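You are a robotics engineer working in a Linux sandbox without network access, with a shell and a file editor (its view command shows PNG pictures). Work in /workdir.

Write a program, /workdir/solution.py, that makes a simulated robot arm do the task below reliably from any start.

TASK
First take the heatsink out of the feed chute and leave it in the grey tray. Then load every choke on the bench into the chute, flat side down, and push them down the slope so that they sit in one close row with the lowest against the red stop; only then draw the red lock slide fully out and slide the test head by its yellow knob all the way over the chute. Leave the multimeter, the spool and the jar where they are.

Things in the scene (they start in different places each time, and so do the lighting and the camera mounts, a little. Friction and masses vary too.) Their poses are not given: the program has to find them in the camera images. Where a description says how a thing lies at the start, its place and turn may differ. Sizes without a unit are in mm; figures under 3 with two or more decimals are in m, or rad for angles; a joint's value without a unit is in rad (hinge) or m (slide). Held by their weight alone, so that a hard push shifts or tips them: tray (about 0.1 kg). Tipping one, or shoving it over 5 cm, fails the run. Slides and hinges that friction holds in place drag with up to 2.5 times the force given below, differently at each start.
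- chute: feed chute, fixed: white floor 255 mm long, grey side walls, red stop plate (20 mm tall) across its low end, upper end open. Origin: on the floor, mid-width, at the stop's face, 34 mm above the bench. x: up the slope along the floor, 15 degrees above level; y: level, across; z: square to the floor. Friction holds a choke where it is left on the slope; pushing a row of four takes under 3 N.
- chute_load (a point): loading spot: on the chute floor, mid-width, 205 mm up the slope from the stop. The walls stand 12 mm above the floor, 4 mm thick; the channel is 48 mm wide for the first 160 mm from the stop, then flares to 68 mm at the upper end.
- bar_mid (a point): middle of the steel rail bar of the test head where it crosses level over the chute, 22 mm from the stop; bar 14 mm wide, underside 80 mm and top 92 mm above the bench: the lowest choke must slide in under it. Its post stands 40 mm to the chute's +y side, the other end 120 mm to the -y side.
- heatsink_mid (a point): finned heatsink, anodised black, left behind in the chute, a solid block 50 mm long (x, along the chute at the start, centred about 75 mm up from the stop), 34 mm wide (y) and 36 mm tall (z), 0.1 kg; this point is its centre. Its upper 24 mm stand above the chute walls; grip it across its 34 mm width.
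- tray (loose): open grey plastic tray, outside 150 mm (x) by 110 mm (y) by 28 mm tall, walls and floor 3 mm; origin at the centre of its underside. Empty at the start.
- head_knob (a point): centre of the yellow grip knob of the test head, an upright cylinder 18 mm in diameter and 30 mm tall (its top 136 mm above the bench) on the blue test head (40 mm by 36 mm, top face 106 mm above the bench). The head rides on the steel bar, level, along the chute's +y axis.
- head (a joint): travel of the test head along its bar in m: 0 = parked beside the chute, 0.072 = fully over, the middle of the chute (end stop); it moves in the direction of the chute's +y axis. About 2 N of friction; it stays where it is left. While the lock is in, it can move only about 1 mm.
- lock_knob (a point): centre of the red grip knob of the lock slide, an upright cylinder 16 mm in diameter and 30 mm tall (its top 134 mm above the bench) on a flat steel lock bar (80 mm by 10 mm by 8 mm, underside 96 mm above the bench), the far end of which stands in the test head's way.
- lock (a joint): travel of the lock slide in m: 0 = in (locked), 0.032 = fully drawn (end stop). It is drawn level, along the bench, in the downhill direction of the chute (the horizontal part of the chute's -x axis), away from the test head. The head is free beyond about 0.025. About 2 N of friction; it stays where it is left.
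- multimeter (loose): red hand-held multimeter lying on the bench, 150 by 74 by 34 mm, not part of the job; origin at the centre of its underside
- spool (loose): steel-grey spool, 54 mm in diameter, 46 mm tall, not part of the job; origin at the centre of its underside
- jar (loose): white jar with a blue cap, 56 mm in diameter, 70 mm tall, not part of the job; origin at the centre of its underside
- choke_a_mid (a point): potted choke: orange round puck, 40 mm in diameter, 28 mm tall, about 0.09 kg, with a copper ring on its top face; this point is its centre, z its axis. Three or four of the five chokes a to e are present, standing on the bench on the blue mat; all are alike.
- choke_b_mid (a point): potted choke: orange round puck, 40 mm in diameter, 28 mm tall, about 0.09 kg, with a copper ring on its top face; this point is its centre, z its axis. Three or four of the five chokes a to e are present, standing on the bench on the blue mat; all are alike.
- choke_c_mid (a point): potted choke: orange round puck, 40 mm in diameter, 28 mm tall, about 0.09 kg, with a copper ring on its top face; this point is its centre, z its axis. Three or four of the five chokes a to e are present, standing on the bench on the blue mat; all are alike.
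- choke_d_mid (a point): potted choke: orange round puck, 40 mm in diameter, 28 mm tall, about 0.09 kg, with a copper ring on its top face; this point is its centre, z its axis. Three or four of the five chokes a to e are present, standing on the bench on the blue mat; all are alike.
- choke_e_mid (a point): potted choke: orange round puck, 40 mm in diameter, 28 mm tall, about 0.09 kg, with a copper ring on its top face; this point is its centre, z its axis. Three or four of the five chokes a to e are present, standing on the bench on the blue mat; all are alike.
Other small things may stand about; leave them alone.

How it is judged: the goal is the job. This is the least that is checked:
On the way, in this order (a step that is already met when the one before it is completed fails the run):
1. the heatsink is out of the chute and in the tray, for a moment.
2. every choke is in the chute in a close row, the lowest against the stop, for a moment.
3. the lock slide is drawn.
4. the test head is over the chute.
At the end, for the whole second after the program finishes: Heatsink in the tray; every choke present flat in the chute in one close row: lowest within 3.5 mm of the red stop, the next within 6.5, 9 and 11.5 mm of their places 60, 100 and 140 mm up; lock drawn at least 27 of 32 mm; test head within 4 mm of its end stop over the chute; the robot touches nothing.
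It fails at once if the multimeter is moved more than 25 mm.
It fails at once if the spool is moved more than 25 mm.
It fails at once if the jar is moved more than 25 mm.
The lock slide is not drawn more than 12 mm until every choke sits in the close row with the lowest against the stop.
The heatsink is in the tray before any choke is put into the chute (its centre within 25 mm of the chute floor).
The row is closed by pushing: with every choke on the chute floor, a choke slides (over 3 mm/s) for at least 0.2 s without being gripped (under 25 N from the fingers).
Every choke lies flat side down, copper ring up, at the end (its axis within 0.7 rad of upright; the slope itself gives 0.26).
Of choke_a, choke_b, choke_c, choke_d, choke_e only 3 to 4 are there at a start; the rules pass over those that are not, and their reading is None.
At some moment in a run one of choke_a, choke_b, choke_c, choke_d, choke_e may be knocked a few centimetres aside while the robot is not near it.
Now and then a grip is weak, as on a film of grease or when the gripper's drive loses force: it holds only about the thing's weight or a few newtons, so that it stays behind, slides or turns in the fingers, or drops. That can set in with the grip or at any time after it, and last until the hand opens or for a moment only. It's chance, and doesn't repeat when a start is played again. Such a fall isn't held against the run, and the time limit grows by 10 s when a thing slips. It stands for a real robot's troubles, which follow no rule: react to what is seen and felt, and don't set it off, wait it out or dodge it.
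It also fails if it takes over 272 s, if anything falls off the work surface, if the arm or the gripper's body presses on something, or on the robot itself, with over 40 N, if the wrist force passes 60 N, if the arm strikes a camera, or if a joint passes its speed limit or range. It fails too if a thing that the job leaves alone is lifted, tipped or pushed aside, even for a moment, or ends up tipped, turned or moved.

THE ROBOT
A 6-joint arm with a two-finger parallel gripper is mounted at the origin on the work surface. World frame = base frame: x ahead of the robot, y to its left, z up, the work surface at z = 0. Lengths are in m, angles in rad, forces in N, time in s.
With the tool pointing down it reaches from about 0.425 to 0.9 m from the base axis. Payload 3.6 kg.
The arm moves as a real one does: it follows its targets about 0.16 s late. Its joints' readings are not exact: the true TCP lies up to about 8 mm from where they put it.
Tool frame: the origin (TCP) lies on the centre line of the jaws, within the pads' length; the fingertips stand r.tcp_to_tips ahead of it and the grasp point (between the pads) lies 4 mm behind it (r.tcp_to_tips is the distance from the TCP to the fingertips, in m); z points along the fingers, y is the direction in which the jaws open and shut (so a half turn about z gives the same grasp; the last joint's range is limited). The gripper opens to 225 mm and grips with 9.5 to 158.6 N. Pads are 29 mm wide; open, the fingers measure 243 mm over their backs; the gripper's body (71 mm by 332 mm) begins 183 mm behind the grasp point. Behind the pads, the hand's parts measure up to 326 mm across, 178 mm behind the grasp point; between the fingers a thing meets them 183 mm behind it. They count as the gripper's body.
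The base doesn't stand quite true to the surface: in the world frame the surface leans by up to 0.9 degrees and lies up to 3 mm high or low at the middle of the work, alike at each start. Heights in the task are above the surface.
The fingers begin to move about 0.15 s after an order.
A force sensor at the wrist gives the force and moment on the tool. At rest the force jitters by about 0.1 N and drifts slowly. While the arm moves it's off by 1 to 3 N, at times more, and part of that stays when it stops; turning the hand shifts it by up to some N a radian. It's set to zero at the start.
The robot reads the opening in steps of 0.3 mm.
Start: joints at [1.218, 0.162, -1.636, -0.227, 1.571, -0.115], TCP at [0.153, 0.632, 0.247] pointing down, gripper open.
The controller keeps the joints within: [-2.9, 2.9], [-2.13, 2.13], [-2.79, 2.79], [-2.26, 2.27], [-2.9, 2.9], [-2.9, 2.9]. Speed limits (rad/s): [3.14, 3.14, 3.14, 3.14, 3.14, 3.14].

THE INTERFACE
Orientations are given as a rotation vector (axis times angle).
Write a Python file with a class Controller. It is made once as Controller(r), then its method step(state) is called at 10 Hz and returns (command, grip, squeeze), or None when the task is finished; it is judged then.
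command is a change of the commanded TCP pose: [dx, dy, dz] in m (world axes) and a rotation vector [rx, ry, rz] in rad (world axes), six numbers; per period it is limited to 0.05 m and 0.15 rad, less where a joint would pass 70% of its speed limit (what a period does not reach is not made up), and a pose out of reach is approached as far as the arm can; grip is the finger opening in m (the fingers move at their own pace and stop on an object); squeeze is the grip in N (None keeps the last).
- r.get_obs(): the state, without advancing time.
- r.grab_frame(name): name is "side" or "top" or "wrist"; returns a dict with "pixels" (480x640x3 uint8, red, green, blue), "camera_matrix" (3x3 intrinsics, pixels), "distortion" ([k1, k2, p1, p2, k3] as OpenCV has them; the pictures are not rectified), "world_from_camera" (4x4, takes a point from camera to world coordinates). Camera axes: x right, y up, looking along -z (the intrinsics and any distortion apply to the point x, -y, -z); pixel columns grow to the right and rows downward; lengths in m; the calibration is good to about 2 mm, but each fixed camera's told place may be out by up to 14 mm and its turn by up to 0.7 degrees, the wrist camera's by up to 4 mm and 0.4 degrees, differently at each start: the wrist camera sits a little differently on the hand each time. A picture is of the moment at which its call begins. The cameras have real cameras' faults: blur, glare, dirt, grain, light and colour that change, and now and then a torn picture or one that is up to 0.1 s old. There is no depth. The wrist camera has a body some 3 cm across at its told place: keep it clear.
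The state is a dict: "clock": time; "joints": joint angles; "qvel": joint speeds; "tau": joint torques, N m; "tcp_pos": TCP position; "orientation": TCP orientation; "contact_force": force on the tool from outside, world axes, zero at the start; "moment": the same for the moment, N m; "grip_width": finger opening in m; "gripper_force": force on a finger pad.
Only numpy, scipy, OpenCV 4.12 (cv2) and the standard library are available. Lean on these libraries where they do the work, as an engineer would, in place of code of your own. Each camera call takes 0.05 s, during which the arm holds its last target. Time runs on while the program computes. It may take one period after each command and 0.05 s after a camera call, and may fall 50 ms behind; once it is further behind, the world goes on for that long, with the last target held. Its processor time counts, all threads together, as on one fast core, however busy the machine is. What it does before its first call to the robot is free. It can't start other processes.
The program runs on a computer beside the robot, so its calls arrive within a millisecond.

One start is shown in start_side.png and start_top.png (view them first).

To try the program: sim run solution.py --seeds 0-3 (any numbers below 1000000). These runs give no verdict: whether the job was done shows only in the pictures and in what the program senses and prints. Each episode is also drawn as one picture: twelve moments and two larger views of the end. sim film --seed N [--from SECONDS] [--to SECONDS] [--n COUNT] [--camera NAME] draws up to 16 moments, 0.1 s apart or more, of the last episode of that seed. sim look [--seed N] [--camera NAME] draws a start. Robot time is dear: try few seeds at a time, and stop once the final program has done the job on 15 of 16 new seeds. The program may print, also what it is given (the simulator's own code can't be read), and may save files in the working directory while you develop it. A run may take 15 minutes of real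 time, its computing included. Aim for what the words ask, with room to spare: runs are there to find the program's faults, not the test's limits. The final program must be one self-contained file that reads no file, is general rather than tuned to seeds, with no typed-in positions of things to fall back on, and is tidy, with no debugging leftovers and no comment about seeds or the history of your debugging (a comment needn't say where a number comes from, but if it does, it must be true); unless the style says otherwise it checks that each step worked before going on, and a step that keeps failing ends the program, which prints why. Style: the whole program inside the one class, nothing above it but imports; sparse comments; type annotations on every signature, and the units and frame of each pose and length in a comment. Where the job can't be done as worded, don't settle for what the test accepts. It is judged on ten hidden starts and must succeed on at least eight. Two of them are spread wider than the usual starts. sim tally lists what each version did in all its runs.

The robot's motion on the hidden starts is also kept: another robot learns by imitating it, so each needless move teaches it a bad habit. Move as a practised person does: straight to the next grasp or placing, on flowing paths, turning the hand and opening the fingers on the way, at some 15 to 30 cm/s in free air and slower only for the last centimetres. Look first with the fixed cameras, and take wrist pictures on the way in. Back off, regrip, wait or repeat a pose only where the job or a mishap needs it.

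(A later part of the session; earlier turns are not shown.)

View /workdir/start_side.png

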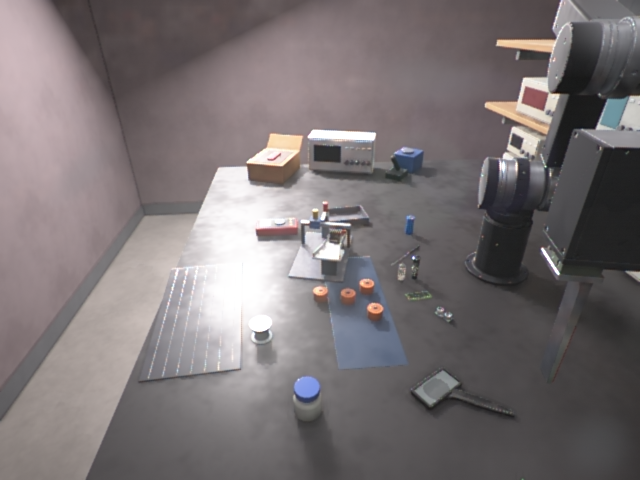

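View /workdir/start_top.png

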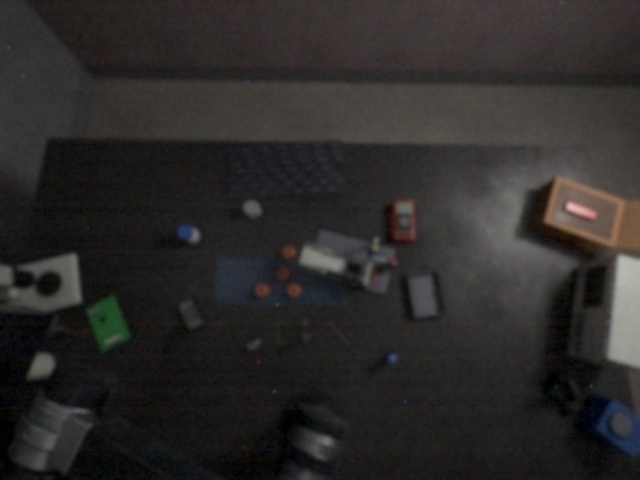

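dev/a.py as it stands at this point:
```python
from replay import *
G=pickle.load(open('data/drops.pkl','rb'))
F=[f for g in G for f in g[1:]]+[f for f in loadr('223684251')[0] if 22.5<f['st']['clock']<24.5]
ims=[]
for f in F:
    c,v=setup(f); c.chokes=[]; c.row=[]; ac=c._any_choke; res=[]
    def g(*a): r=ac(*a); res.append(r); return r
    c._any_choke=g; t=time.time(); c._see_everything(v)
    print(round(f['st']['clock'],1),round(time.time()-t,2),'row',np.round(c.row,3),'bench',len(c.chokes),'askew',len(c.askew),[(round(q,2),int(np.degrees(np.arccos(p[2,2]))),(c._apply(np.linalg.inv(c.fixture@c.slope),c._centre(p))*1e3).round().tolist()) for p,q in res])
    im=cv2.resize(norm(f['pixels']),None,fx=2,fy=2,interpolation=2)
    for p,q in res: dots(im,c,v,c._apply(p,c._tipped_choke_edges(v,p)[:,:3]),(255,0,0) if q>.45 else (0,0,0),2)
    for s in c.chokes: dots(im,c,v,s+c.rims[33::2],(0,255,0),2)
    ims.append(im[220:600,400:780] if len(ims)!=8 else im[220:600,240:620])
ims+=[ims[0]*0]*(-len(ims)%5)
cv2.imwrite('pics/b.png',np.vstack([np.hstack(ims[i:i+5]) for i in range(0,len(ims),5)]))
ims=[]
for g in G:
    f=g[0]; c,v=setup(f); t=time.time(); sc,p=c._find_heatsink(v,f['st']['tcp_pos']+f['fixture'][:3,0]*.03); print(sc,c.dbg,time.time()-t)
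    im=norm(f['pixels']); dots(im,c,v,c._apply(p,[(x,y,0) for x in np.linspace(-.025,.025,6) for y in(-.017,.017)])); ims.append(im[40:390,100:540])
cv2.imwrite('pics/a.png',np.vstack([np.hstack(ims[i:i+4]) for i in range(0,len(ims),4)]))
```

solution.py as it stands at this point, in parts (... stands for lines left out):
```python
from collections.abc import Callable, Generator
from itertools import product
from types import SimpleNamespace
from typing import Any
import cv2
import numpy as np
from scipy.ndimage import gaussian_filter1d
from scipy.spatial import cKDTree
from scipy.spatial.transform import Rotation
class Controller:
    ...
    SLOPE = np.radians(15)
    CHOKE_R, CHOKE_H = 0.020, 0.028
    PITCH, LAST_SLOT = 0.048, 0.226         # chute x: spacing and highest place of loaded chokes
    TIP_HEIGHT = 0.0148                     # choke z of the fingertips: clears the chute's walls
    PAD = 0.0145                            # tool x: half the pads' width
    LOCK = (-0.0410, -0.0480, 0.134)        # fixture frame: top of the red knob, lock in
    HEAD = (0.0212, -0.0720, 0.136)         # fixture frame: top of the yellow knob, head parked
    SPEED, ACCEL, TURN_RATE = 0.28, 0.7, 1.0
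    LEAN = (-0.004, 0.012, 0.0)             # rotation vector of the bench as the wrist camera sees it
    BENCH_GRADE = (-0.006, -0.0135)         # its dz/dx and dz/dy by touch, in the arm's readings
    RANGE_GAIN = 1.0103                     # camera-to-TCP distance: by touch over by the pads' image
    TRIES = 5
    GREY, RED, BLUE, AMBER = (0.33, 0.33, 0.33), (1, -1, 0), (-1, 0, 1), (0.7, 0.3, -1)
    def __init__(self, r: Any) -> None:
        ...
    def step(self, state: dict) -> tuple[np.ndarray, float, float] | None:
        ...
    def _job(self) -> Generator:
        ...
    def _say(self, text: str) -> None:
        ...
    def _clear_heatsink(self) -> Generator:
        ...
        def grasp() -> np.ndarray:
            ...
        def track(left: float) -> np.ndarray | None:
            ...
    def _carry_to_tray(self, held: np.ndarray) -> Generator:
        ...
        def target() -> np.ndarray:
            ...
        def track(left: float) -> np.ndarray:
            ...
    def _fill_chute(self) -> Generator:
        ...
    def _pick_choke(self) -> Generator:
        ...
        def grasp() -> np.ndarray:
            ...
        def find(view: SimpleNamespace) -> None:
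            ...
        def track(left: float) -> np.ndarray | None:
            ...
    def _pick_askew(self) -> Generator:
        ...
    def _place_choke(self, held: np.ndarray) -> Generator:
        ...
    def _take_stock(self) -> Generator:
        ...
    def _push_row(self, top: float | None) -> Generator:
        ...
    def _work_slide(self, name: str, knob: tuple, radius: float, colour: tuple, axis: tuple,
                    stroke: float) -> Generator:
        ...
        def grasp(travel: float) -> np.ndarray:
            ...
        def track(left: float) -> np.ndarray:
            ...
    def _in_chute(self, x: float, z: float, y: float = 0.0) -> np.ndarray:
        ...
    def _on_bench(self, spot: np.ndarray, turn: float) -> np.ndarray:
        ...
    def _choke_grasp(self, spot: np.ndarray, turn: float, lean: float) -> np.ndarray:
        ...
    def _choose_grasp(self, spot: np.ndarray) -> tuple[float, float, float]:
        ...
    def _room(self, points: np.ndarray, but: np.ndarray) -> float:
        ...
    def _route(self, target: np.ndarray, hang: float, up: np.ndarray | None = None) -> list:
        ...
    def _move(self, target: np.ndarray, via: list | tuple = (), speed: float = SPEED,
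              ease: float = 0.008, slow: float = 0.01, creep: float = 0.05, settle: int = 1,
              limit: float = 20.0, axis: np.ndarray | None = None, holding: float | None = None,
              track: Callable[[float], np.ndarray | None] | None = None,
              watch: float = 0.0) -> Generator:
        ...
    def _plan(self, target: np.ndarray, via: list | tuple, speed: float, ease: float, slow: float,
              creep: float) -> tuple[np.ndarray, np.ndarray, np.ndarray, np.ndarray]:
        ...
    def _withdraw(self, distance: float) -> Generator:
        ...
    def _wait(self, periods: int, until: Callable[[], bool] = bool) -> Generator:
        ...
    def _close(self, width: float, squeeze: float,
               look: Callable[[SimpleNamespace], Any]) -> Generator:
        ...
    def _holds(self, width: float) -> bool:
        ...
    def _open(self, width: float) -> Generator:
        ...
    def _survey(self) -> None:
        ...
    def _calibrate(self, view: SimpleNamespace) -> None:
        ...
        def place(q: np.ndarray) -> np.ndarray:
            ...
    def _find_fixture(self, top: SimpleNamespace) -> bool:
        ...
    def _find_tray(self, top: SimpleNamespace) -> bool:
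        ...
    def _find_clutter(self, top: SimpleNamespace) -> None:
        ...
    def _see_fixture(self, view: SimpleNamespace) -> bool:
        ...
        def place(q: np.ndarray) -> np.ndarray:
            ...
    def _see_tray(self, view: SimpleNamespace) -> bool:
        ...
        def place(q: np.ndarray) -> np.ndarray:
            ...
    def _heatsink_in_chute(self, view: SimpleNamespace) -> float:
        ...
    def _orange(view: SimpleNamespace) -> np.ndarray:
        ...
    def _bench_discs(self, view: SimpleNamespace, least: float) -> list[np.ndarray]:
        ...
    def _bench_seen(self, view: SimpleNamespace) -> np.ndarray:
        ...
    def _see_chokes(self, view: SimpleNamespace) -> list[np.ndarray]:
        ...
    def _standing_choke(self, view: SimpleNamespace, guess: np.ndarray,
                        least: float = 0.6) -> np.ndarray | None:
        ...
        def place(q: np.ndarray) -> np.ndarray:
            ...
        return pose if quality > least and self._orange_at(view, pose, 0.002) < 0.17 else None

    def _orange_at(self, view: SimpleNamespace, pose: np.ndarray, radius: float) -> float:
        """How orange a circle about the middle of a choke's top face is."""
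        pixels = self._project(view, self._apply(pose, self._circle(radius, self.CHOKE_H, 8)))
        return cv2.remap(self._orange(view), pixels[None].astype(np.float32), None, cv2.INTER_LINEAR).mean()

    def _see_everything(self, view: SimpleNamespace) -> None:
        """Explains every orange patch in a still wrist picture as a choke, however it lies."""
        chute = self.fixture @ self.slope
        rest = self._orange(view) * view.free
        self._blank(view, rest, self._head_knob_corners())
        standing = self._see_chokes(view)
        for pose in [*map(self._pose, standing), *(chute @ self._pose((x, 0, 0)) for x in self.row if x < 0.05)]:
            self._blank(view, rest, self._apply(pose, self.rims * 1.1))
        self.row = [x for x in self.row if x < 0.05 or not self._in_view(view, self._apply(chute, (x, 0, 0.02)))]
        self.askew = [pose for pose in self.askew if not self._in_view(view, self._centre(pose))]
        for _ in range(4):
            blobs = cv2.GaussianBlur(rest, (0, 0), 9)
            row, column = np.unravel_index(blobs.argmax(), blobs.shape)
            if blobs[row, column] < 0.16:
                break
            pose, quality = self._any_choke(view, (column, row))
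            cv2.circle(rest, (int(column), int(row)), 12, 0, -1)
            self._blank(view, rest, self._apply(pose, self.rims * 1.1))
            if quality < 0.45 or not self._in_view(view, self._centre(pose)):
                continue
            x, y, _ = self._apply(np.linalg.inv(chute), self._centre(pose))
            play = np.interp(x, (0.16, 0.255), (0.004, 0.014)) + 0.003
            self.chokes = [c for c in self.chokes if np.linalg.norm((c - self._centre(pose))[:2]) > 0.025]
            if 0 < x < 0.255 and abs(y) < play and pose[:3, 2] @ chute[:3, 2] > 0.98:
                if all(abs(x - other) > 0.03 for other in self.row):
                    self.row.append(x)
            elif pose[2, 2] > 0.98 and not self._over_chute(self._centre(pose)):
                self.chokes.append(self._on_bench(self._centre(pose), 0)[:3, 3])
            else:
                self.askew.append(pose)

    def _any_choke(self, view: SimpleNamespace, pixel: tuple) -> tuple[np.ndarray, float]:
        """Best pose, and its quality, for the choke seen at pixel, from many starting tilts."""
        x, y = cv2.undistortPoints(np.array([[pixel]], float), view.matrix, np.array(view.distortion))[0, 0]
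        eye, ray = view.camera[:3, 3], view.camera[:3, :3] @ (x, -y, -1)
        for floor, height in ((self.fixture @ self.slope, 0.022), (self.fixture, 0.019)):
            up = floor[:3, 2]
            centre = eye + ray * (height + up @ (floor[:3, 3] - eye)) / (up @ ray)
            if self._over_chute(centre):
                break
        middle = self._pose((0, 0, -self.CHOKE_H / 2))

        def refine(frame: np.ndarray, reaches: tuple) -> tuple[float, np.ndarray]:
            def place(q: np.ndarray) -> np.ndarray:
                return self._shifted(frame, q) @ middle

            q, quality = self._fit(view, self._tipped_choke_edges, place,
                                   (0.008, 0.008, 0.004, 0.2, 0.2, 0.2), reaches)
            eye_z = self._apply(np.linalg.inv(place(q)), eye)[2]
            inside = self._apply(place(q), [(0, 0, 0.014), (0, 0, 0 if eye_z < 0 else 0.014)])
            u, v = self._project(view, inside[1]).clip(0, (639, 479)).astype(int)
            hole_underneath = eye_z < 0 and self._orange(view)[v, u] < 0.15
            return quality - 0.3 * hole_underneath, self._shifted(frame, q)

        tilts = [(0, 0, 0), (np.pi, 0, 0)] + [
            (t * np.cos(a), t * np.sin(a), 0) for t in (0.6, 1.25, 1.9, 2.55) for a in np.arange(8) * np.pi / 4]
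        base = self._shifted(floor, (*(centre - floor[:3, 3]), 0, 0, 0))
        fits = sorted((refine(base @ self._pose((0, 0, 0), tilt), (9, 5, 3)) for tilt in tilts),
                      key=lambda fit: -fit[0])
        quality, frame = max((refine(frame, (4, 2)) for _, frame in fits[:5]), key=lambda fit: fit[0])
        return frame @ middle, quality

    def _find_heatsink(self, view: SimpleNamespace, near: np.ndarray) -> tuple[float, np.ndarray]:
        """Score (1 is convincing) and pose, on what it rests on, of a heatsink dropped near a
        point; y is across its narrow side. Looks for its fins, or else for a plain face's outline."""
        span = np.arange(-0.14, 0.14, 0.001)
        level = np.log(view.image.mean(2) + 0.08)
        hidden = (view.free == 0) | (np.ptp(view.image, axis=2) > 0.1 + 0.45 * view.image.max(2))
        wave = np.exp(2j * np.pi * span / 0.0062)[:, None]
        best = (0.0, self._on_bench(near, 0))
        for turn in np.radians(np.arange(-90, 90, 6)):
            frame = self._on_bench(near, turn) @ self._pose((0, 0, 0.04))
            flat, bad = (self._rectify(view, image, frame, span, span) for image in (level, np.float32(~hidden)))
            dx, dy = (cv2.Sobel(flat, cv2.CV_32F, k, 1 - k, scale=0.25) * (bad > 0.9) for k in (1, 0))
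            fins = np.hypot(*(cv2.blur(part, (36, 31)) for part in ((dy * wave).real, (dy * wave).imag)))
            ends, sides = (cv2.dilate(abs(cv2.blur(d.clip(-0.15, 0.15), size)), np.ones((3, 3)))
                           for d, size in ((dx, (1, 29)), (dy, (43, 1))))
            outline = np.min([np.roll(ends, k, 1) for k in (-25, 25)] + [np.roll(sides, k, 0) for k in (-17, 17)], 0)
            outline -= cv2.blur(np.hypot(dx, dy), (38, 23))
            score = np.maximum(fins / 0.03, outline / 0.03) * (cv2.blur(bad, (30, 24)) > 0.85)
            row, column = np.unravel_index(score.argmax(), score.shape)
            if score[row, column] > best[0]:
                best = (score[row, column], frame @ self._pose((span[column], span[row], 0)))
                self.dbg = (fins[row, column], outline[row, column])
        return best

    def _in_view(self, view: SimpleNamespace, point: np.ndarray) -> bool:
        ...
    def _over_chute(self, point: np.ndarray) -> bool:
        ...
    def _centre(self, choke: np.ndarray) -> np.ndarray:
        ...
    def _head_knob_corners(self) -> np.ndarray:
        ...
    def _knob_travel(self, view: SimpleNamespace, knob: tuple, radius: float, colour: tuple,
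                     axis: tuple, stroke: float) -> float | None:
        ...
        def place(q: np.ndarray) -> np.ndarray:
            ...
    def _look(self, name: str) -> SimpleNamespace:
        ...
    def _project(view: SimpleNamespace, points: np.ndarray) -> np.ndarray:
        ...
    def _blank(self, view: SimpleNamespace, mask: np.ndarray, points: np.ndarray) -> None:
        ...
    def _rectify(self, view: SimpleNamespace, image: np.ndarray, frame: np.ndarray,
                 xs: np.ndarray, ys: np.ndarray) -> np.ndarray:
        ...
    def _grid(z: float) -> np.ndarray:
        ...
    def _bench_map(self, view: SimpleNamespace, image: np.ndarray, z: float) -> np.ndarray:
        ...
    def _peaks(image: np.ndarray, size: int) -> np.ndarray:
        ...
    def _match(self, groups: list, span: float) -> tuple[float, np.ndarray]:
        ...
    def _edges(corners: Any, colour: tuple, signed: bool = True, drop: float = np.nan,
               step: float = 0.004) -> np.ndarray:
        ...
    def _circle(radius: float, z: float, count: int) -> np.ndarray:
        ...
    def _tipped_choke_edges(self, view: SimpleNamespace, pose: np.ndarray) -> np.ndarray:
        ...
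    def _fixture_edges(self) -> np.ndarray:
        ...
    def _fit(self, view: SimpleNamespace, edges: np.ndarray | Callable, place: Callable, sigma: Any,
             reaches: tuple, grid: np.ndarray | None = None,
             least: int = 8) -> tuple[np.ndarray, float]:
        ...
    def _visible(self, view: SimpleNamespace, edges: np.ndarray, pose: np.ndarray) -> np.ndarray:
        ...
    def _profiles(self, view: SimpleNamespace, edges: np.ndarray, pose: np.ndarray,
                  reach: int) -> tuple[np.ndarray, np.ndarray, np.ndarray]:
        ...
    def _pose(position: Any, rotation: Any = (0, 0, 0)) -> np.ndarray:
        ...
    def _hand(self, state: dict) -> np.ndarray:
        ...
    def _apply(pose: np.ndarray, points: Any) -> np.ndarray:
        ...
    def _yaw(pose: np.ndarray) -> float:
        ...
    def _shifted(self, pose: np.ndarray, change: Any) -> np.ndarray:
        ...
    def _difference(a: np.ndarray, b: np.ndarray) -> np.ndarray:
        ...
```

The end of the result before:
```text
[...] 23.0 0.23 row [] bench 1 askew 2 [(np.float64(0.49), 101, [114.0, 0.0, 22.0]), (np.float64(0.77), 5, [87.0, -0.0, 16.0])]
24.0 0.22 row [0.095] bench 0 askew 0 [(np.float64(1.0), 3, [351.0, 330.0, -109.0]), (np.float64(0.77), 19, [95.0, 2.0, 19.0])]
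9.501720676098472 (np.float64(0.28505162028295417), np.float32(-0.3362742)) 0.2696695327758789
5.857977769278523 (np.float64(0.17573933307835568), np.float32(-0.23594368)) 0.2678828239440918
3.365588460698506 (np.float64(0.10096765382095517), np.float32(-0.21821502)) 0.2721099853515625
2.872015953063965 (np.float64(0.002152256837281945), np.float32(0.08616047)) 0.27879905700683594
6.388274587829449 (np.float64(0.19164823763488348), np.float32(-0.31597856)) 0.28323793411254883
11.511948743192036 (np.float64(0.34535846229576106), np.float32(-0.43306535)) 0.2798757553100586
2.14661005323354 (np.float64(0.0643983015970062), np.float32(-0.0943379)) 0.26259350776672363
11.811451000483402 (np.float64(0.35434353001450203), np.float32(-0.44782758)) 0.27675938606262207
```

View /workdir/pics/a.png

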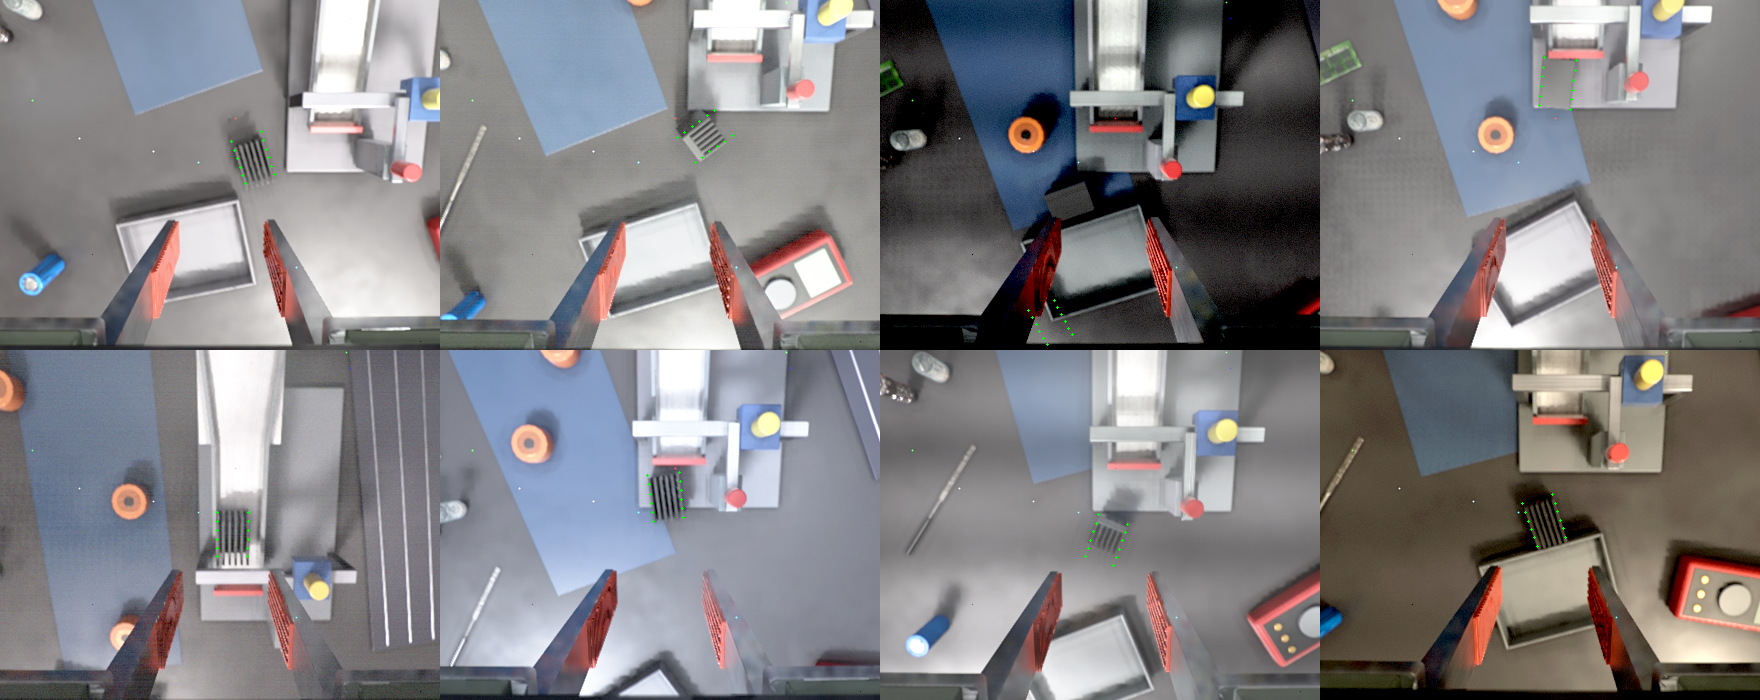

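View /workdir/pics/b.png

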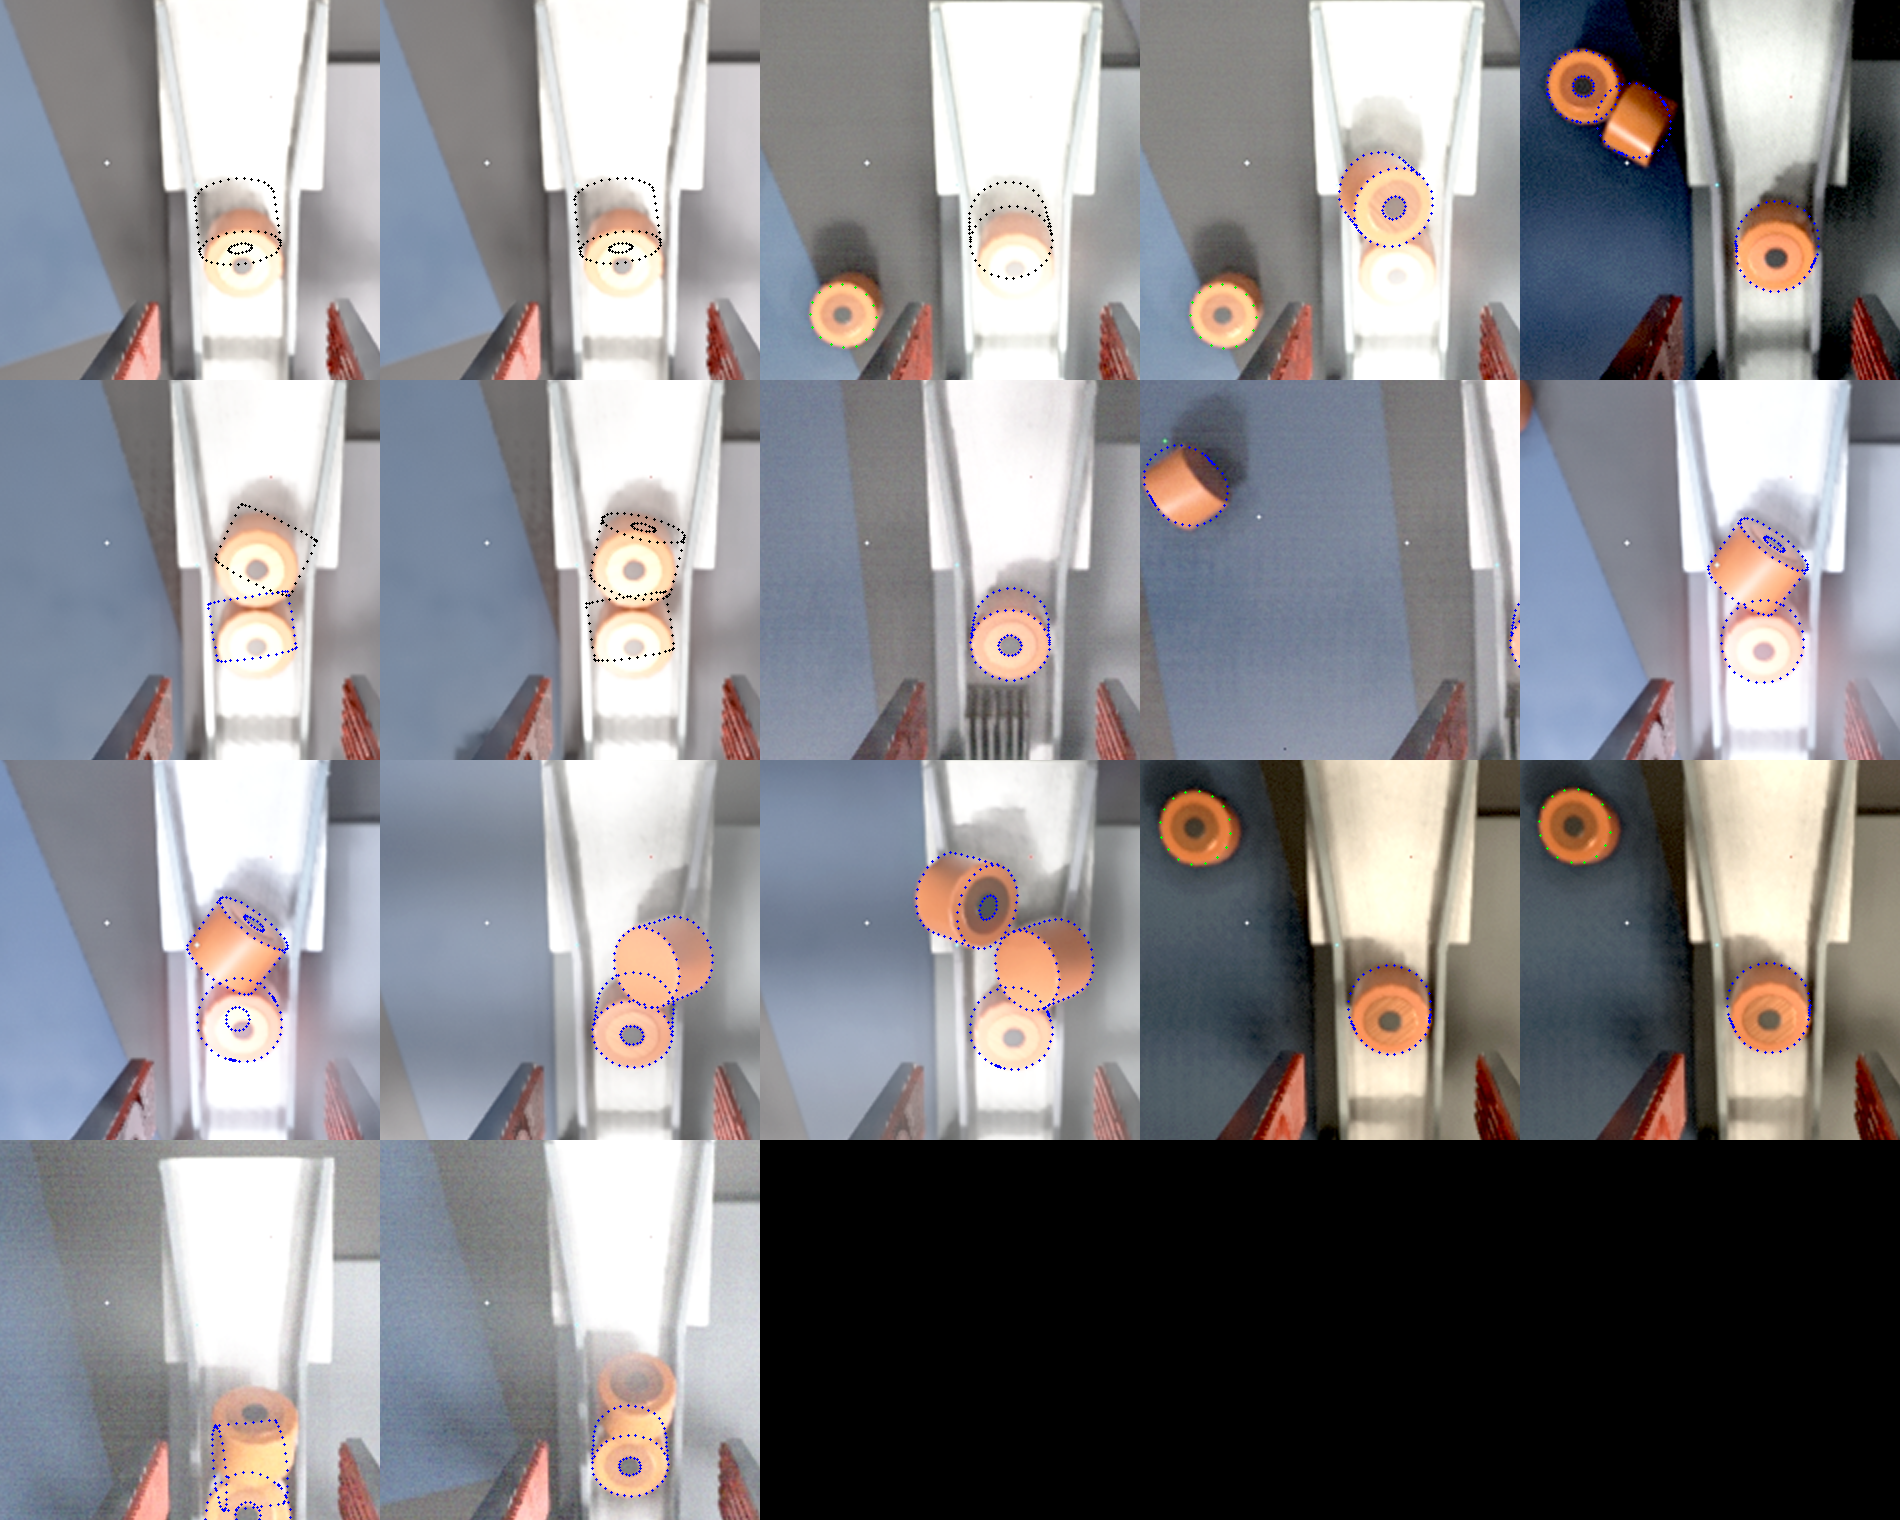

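```bash
cd /workdir; python3 - <<'E'
s=open('solution.py').read()
def rep(a,b):
    global s
    assert s.count(a)>=1,a
    s=s.replace(a,b)
def block(a,b,new):
    global s
    i=s.index(a); j=s.index(b,i); s=s[:i]+new+s[j:]
block("    def _see_everything(","    def _find_heatsink(",'''    def _see_everything(self, view: SimpleNamespace) -> None:
        """Explains every orange patch in a still wrist picture as a choke, however it lies."""
        chute = self.fixture @ self.slope
        rest = np.float32(self._orange(view) > 0.11) * view.free
        self._blank(view, rest, self._head_knob_corners())
        self.row = [self._row_choke(view, x) for x in self.row]
        known = [*map(self._pose, self._see_chokes(view)), *(chute @ self._pose((x, 0, 0)) for x in self.row)]
        for pose in known:
            self._blank(view, rest, self._apply(pose, self.rims * 1.1))
        self.askew = [pose for pose in self.askew if not self._in_view(view, self._centre(pose))]
        for _ in range(12):
            blobs = cv2.GaussianBlur(rest, (0, 0), 10)
            row, column = map(int, np.unravel_index(blobs.argmax(), blobs.shape))
            if blobs[row, column] < 0.45:
                break
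            cv2.circle(rest, (column, row), 16, 0, -1)
            frame = self._resting_frame(view, (column, row))
            if not self._in_view(view, frame[:3, 3]) or np.hypot(*frame[:2, 3]) > 0.88:
                continue
            pose = self._any_choke(view, frame)
            if pose is None:
                continue
            self._blank(view, rest, self._apply(pose, self.rims * 1.1))
            centre = self._centre(pose)
            x, y, _ = self._apply(np.linalg.inv(chute), centre)
            play = np.interp(x, (0.16, 0.255), (0.004, 0.014)) + 0.002
            self.chokes = [c for c in self.chokes if np.linalg.norm((c - centre)[:2]) > 0.025]
            if (self._over_chute(centre) and abs(y) < play and pose[:3, 2] @ chute[:3, 2] > 0.985
                    and all(abs(x - other) > 0.037 for other in self.row)):
                self.row.append(x)
            elif pose[2, 2] > 0.94 and not self._over_chute(centre):
                self.chokes.append(self._on_bench(centre, 0)[:3, 3])
            else:
                self.askew.append(pose)

    def _row_choke(self, view: SimpleNamespace, x: float) -> float:
        """Chute x of the choke last known at x, which a falling one may have shoved."""
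        def place(q: np.ndarray) -> np.ndarray:
            return self.fixture @ self.slope @ self._pose((x + q[0], q[1], 0))

        face = np.vstack([self._edges(self.rims[33:], self.AMBER, drop=0),
                          self._edges(self._circle(0.0058, self.CHOKE_H, 18)[::-1], (1, 0, 0), drop=0)])
        fits = [self._fit(view, face, place, (0.03, 0.003), (5, 3, 2), np.array([(shove, 0)]), 40)
                for shove in np.arange(-0.03, 0.011, 0.005)]
        q, quality = max(fits, key=lambda fit: fit[1] - 4 * abs(fit[0][0]))
        return x + q[0] * (quality > 0.5)

    def _resting_frame(self, view: SimpleNamespace, pixel: tuple) -> np.ndarray:
        """Frame square to the chute's floor, or else to the bench, at the centre of a choke
        that is seen at pixel."""
        x, y = cv2.undistortPoints(np.array([[pixel]], float), view.matrix, np.array(view.distortion))[0, 0]
        eye, ray = view.camera[:3, 3], view.camera[:3, :3] @ (x, -y, -1)
        for floor, height in ((self.fixture @ self.slope, 0.02), (self.fixture, 0.019)):
            up = floor[:3, 2]
            centre = eye + ray * (height + up @ (floor[:3, 3] - eye)) / (up @ ray)
            if self._over_chute(centre):
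                break
        return self._shifted(floor, (*(centre - floor[:3, 3]), 0, 0, 0))

    def _any_choke(self, view: SimpleNamespace, start: np.ndarray) -> np.ndarray | None:
        """Pose of the choke centred about the origin of start, fitted from many tilts."""
        middle = self._pose((0, 0, -self.CHOKE_H / 2))

        def refine(frame: np.ndarray, reaches: tuple) -> tuple[float, np.ndarray]:
            def place(q: np.ndarray) -> np.ndarray:
                return self._shifted(frame, q) @ middle

            q, quality = self._fit(view, self._tipped_choke_edges, place,
                                   (0.008, 0.008, 0.003, 0.2, 0.2, 0.2), reaches)
            return (quality - 0.45) * len(self._tipped_choke_edges(view, place(q))), self._shifted(frame, q)

        tilts = [(t * np.cos(a), t * np.sin(a), 0) for t in (0.6, 1.25, 1.9, 2.55)
                 for a in np.arange(8) * np.pi / 4]
        starts = [start @ self._pose((0, 0, 0), tilt) for tilt in (*tilts, (np.pi, 0, 0))]
        starts += [start @ self._pose((x, 0, -0.005)) for x in (-0.012, -0.006, 0, 0.006)]
        fits = sorted((refine(frame, (9, 5, 3)) for frame in starts), key=lambda fit: -fit[0])
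        again = [frame @ self._pose(np.zeros(3), (turn, 0, 0)) for _, frame in fits[:5] for turn in (0, np.pi)]
        score, frame = max((refine(frame, (5, 3, 2)) for frame in again), key=lambda fit: fit[0])
        return frame @ middle if score > 3 else None

''')
rep("""        level = np.log(view.image.mean(2) + 0.08)
        hidden = (view.free == 0) | (np.ptp(view.image, axis=2) > 0.1 + 0.45 * view.image.max(2))
""","""        level = np.log(view.image.mean(2) + 0.12)
        r, g, b = cv2.split(view.image)
        usable = cv2.erode(view.free * (r - b < 0.08 + 0.4 * r), np.ones((5, 5), np.uint8)).astype(np.float32)
""")
rep("flat, bad = (self._rectify(view, image, frame, span, span) for image in (level, np.float32(~hidden)))","flat, valid = (self._rectify(view, image, frame, span, span) for image in (level, usable))")
rep("(bad > 0.9)","(valid > 0.9)")
rep("(cv2.blur(bad, (30, 24)) > 0.85)","(cv2.blur(valid, (36, 31)) > 0.9)")
rep("            outline -= cv2.blur(np.hypot(dx, dy), (38, 23))\n","            outline -= 0.5 * np.hypot(*(cv2.blur(abs(cv2.blur(d, (7, 7))), (34, 19)) for d in (dx, dy)))\n")
rep("np.maximum(fins / 0.03, outline / 0.03)","np.maximum(fins / 0.05, outline / 0.035)")
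open('solution.py','w').write(s)
s=open('dev/a.py').read()
s=s.replace("c.row=[];","c.row=[.13] if len(ims)<15 else [.084];").replace("res.append(r); return r","res.extend([] if r is None else [(r,1)]); return r")
s=s.replace("    for s in c.chokes:","    for x in c.row: dots(im,c,v,c._apply(c.fixture@c.slope,c.rims[33::2]+(x,0,0)),(255,0,255),2)\n    for s in c.chokes:")
open('dev/a.py','w').write(s)
E
python3 dev/a.py
```

View /workdir/pics/a.png

View /workdir/pics/b.png

```text
19.3 0.04 row [0.132] bench 0 askew 0 []
26.2 0.04 row [0.132] bench 1 askew 0 []
18.1 0.04 row [0.132] bench 2 askew 0 []
23.6 0.18 row [0.13] bench 1 askew 1 [(1, 22, [164.0, 6.0, 17.0])]
17.5 0.32 row [0.132] bench 1 askew 1 [(1, 116, [175.0, 80.0, -63.0]), (1, 13, [191.0, 108.0, -74.0])]
17.4 0.18 row [0.13] bench 2 askew 1 [(1, 166, [168.0, 1.0, 13.0])]
22.9 0.18 row [0.13] bench 1 askew 1 [(1, 166, [168.0, 1.0, 13.0])]
16.2 0.07 row [0.13] bench 2 askew 0 []
22.0 0.21 row [0.13] bench 1 askew 1 [(1, 88, [184.0, 212.0, -68.0])]
17.0 0.18 row [0.129] bench 1 askew 1 [(1, 79, [168.0, 3.0, 17.0])]
22.2 0.32 row [0.129] bench 0 askew 2 [(1, 176, [74.0, 349.0, -42.0]), (1, 79, [168.0, 3.0, 17.0])]
19.6 0.18 row [0.126] bench 0 askew 1 [(1, 141, [160.0, -16.0, 15.0])]
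25.9 0.33 row [0.126] bench 0 askew 2 [(1, 43, [192.0, 21.0, 14.0]), (1, 139, [159.0, -16.0, 14.0])]
16.9 0.92 row [0.129] bench 3 askew 0 []
22.1 0.93 row [0.129] bench 2 askew 1 [(1, 88, [120.0, 289.0, -47.0])]
23.0 0.19 row [0.091] bench 1 askew 1 [(1, 46, [127.0, -3.0, 16.0])]
24.0 0.2 row [0.091] bench 0 askew 1 [(1, 48, [125.0, -2.0, 18.0])]
5.031969208801645 (np.float64(0.25159846044008227), np.float32(0.02779633)) 0.28160762786865234
3.200582685526349 (np.float64(0.16002913427631746), np.float32(-0.0040929075)) 0.28753161430358887
2.8129005432128906 (np.float64(0.0044071668539961036), np.float32(0.09845152)) 0.2781996726989746
1.1947357654571533 (np.float64(0.003041655234731089), np.float32(0.04181575)) 0.27819156646728516
3.735963821411133 (np.float64(0.15273121299191636), np.float32(0.13075873)) 0.2886083126068115
6.031949754552658 (np.float64(0.3015974877276329), np.float32(0.011980111)) 0.2796204090118408
1.8785284757614136 (np.float64(0.005414115039665178), np.float32(0.0657485)) 0.2823309898376465
5.574521612809132 (np.float64(0.2787260806404566), np.float32(0.008836409)) 0.2846548557281494
```

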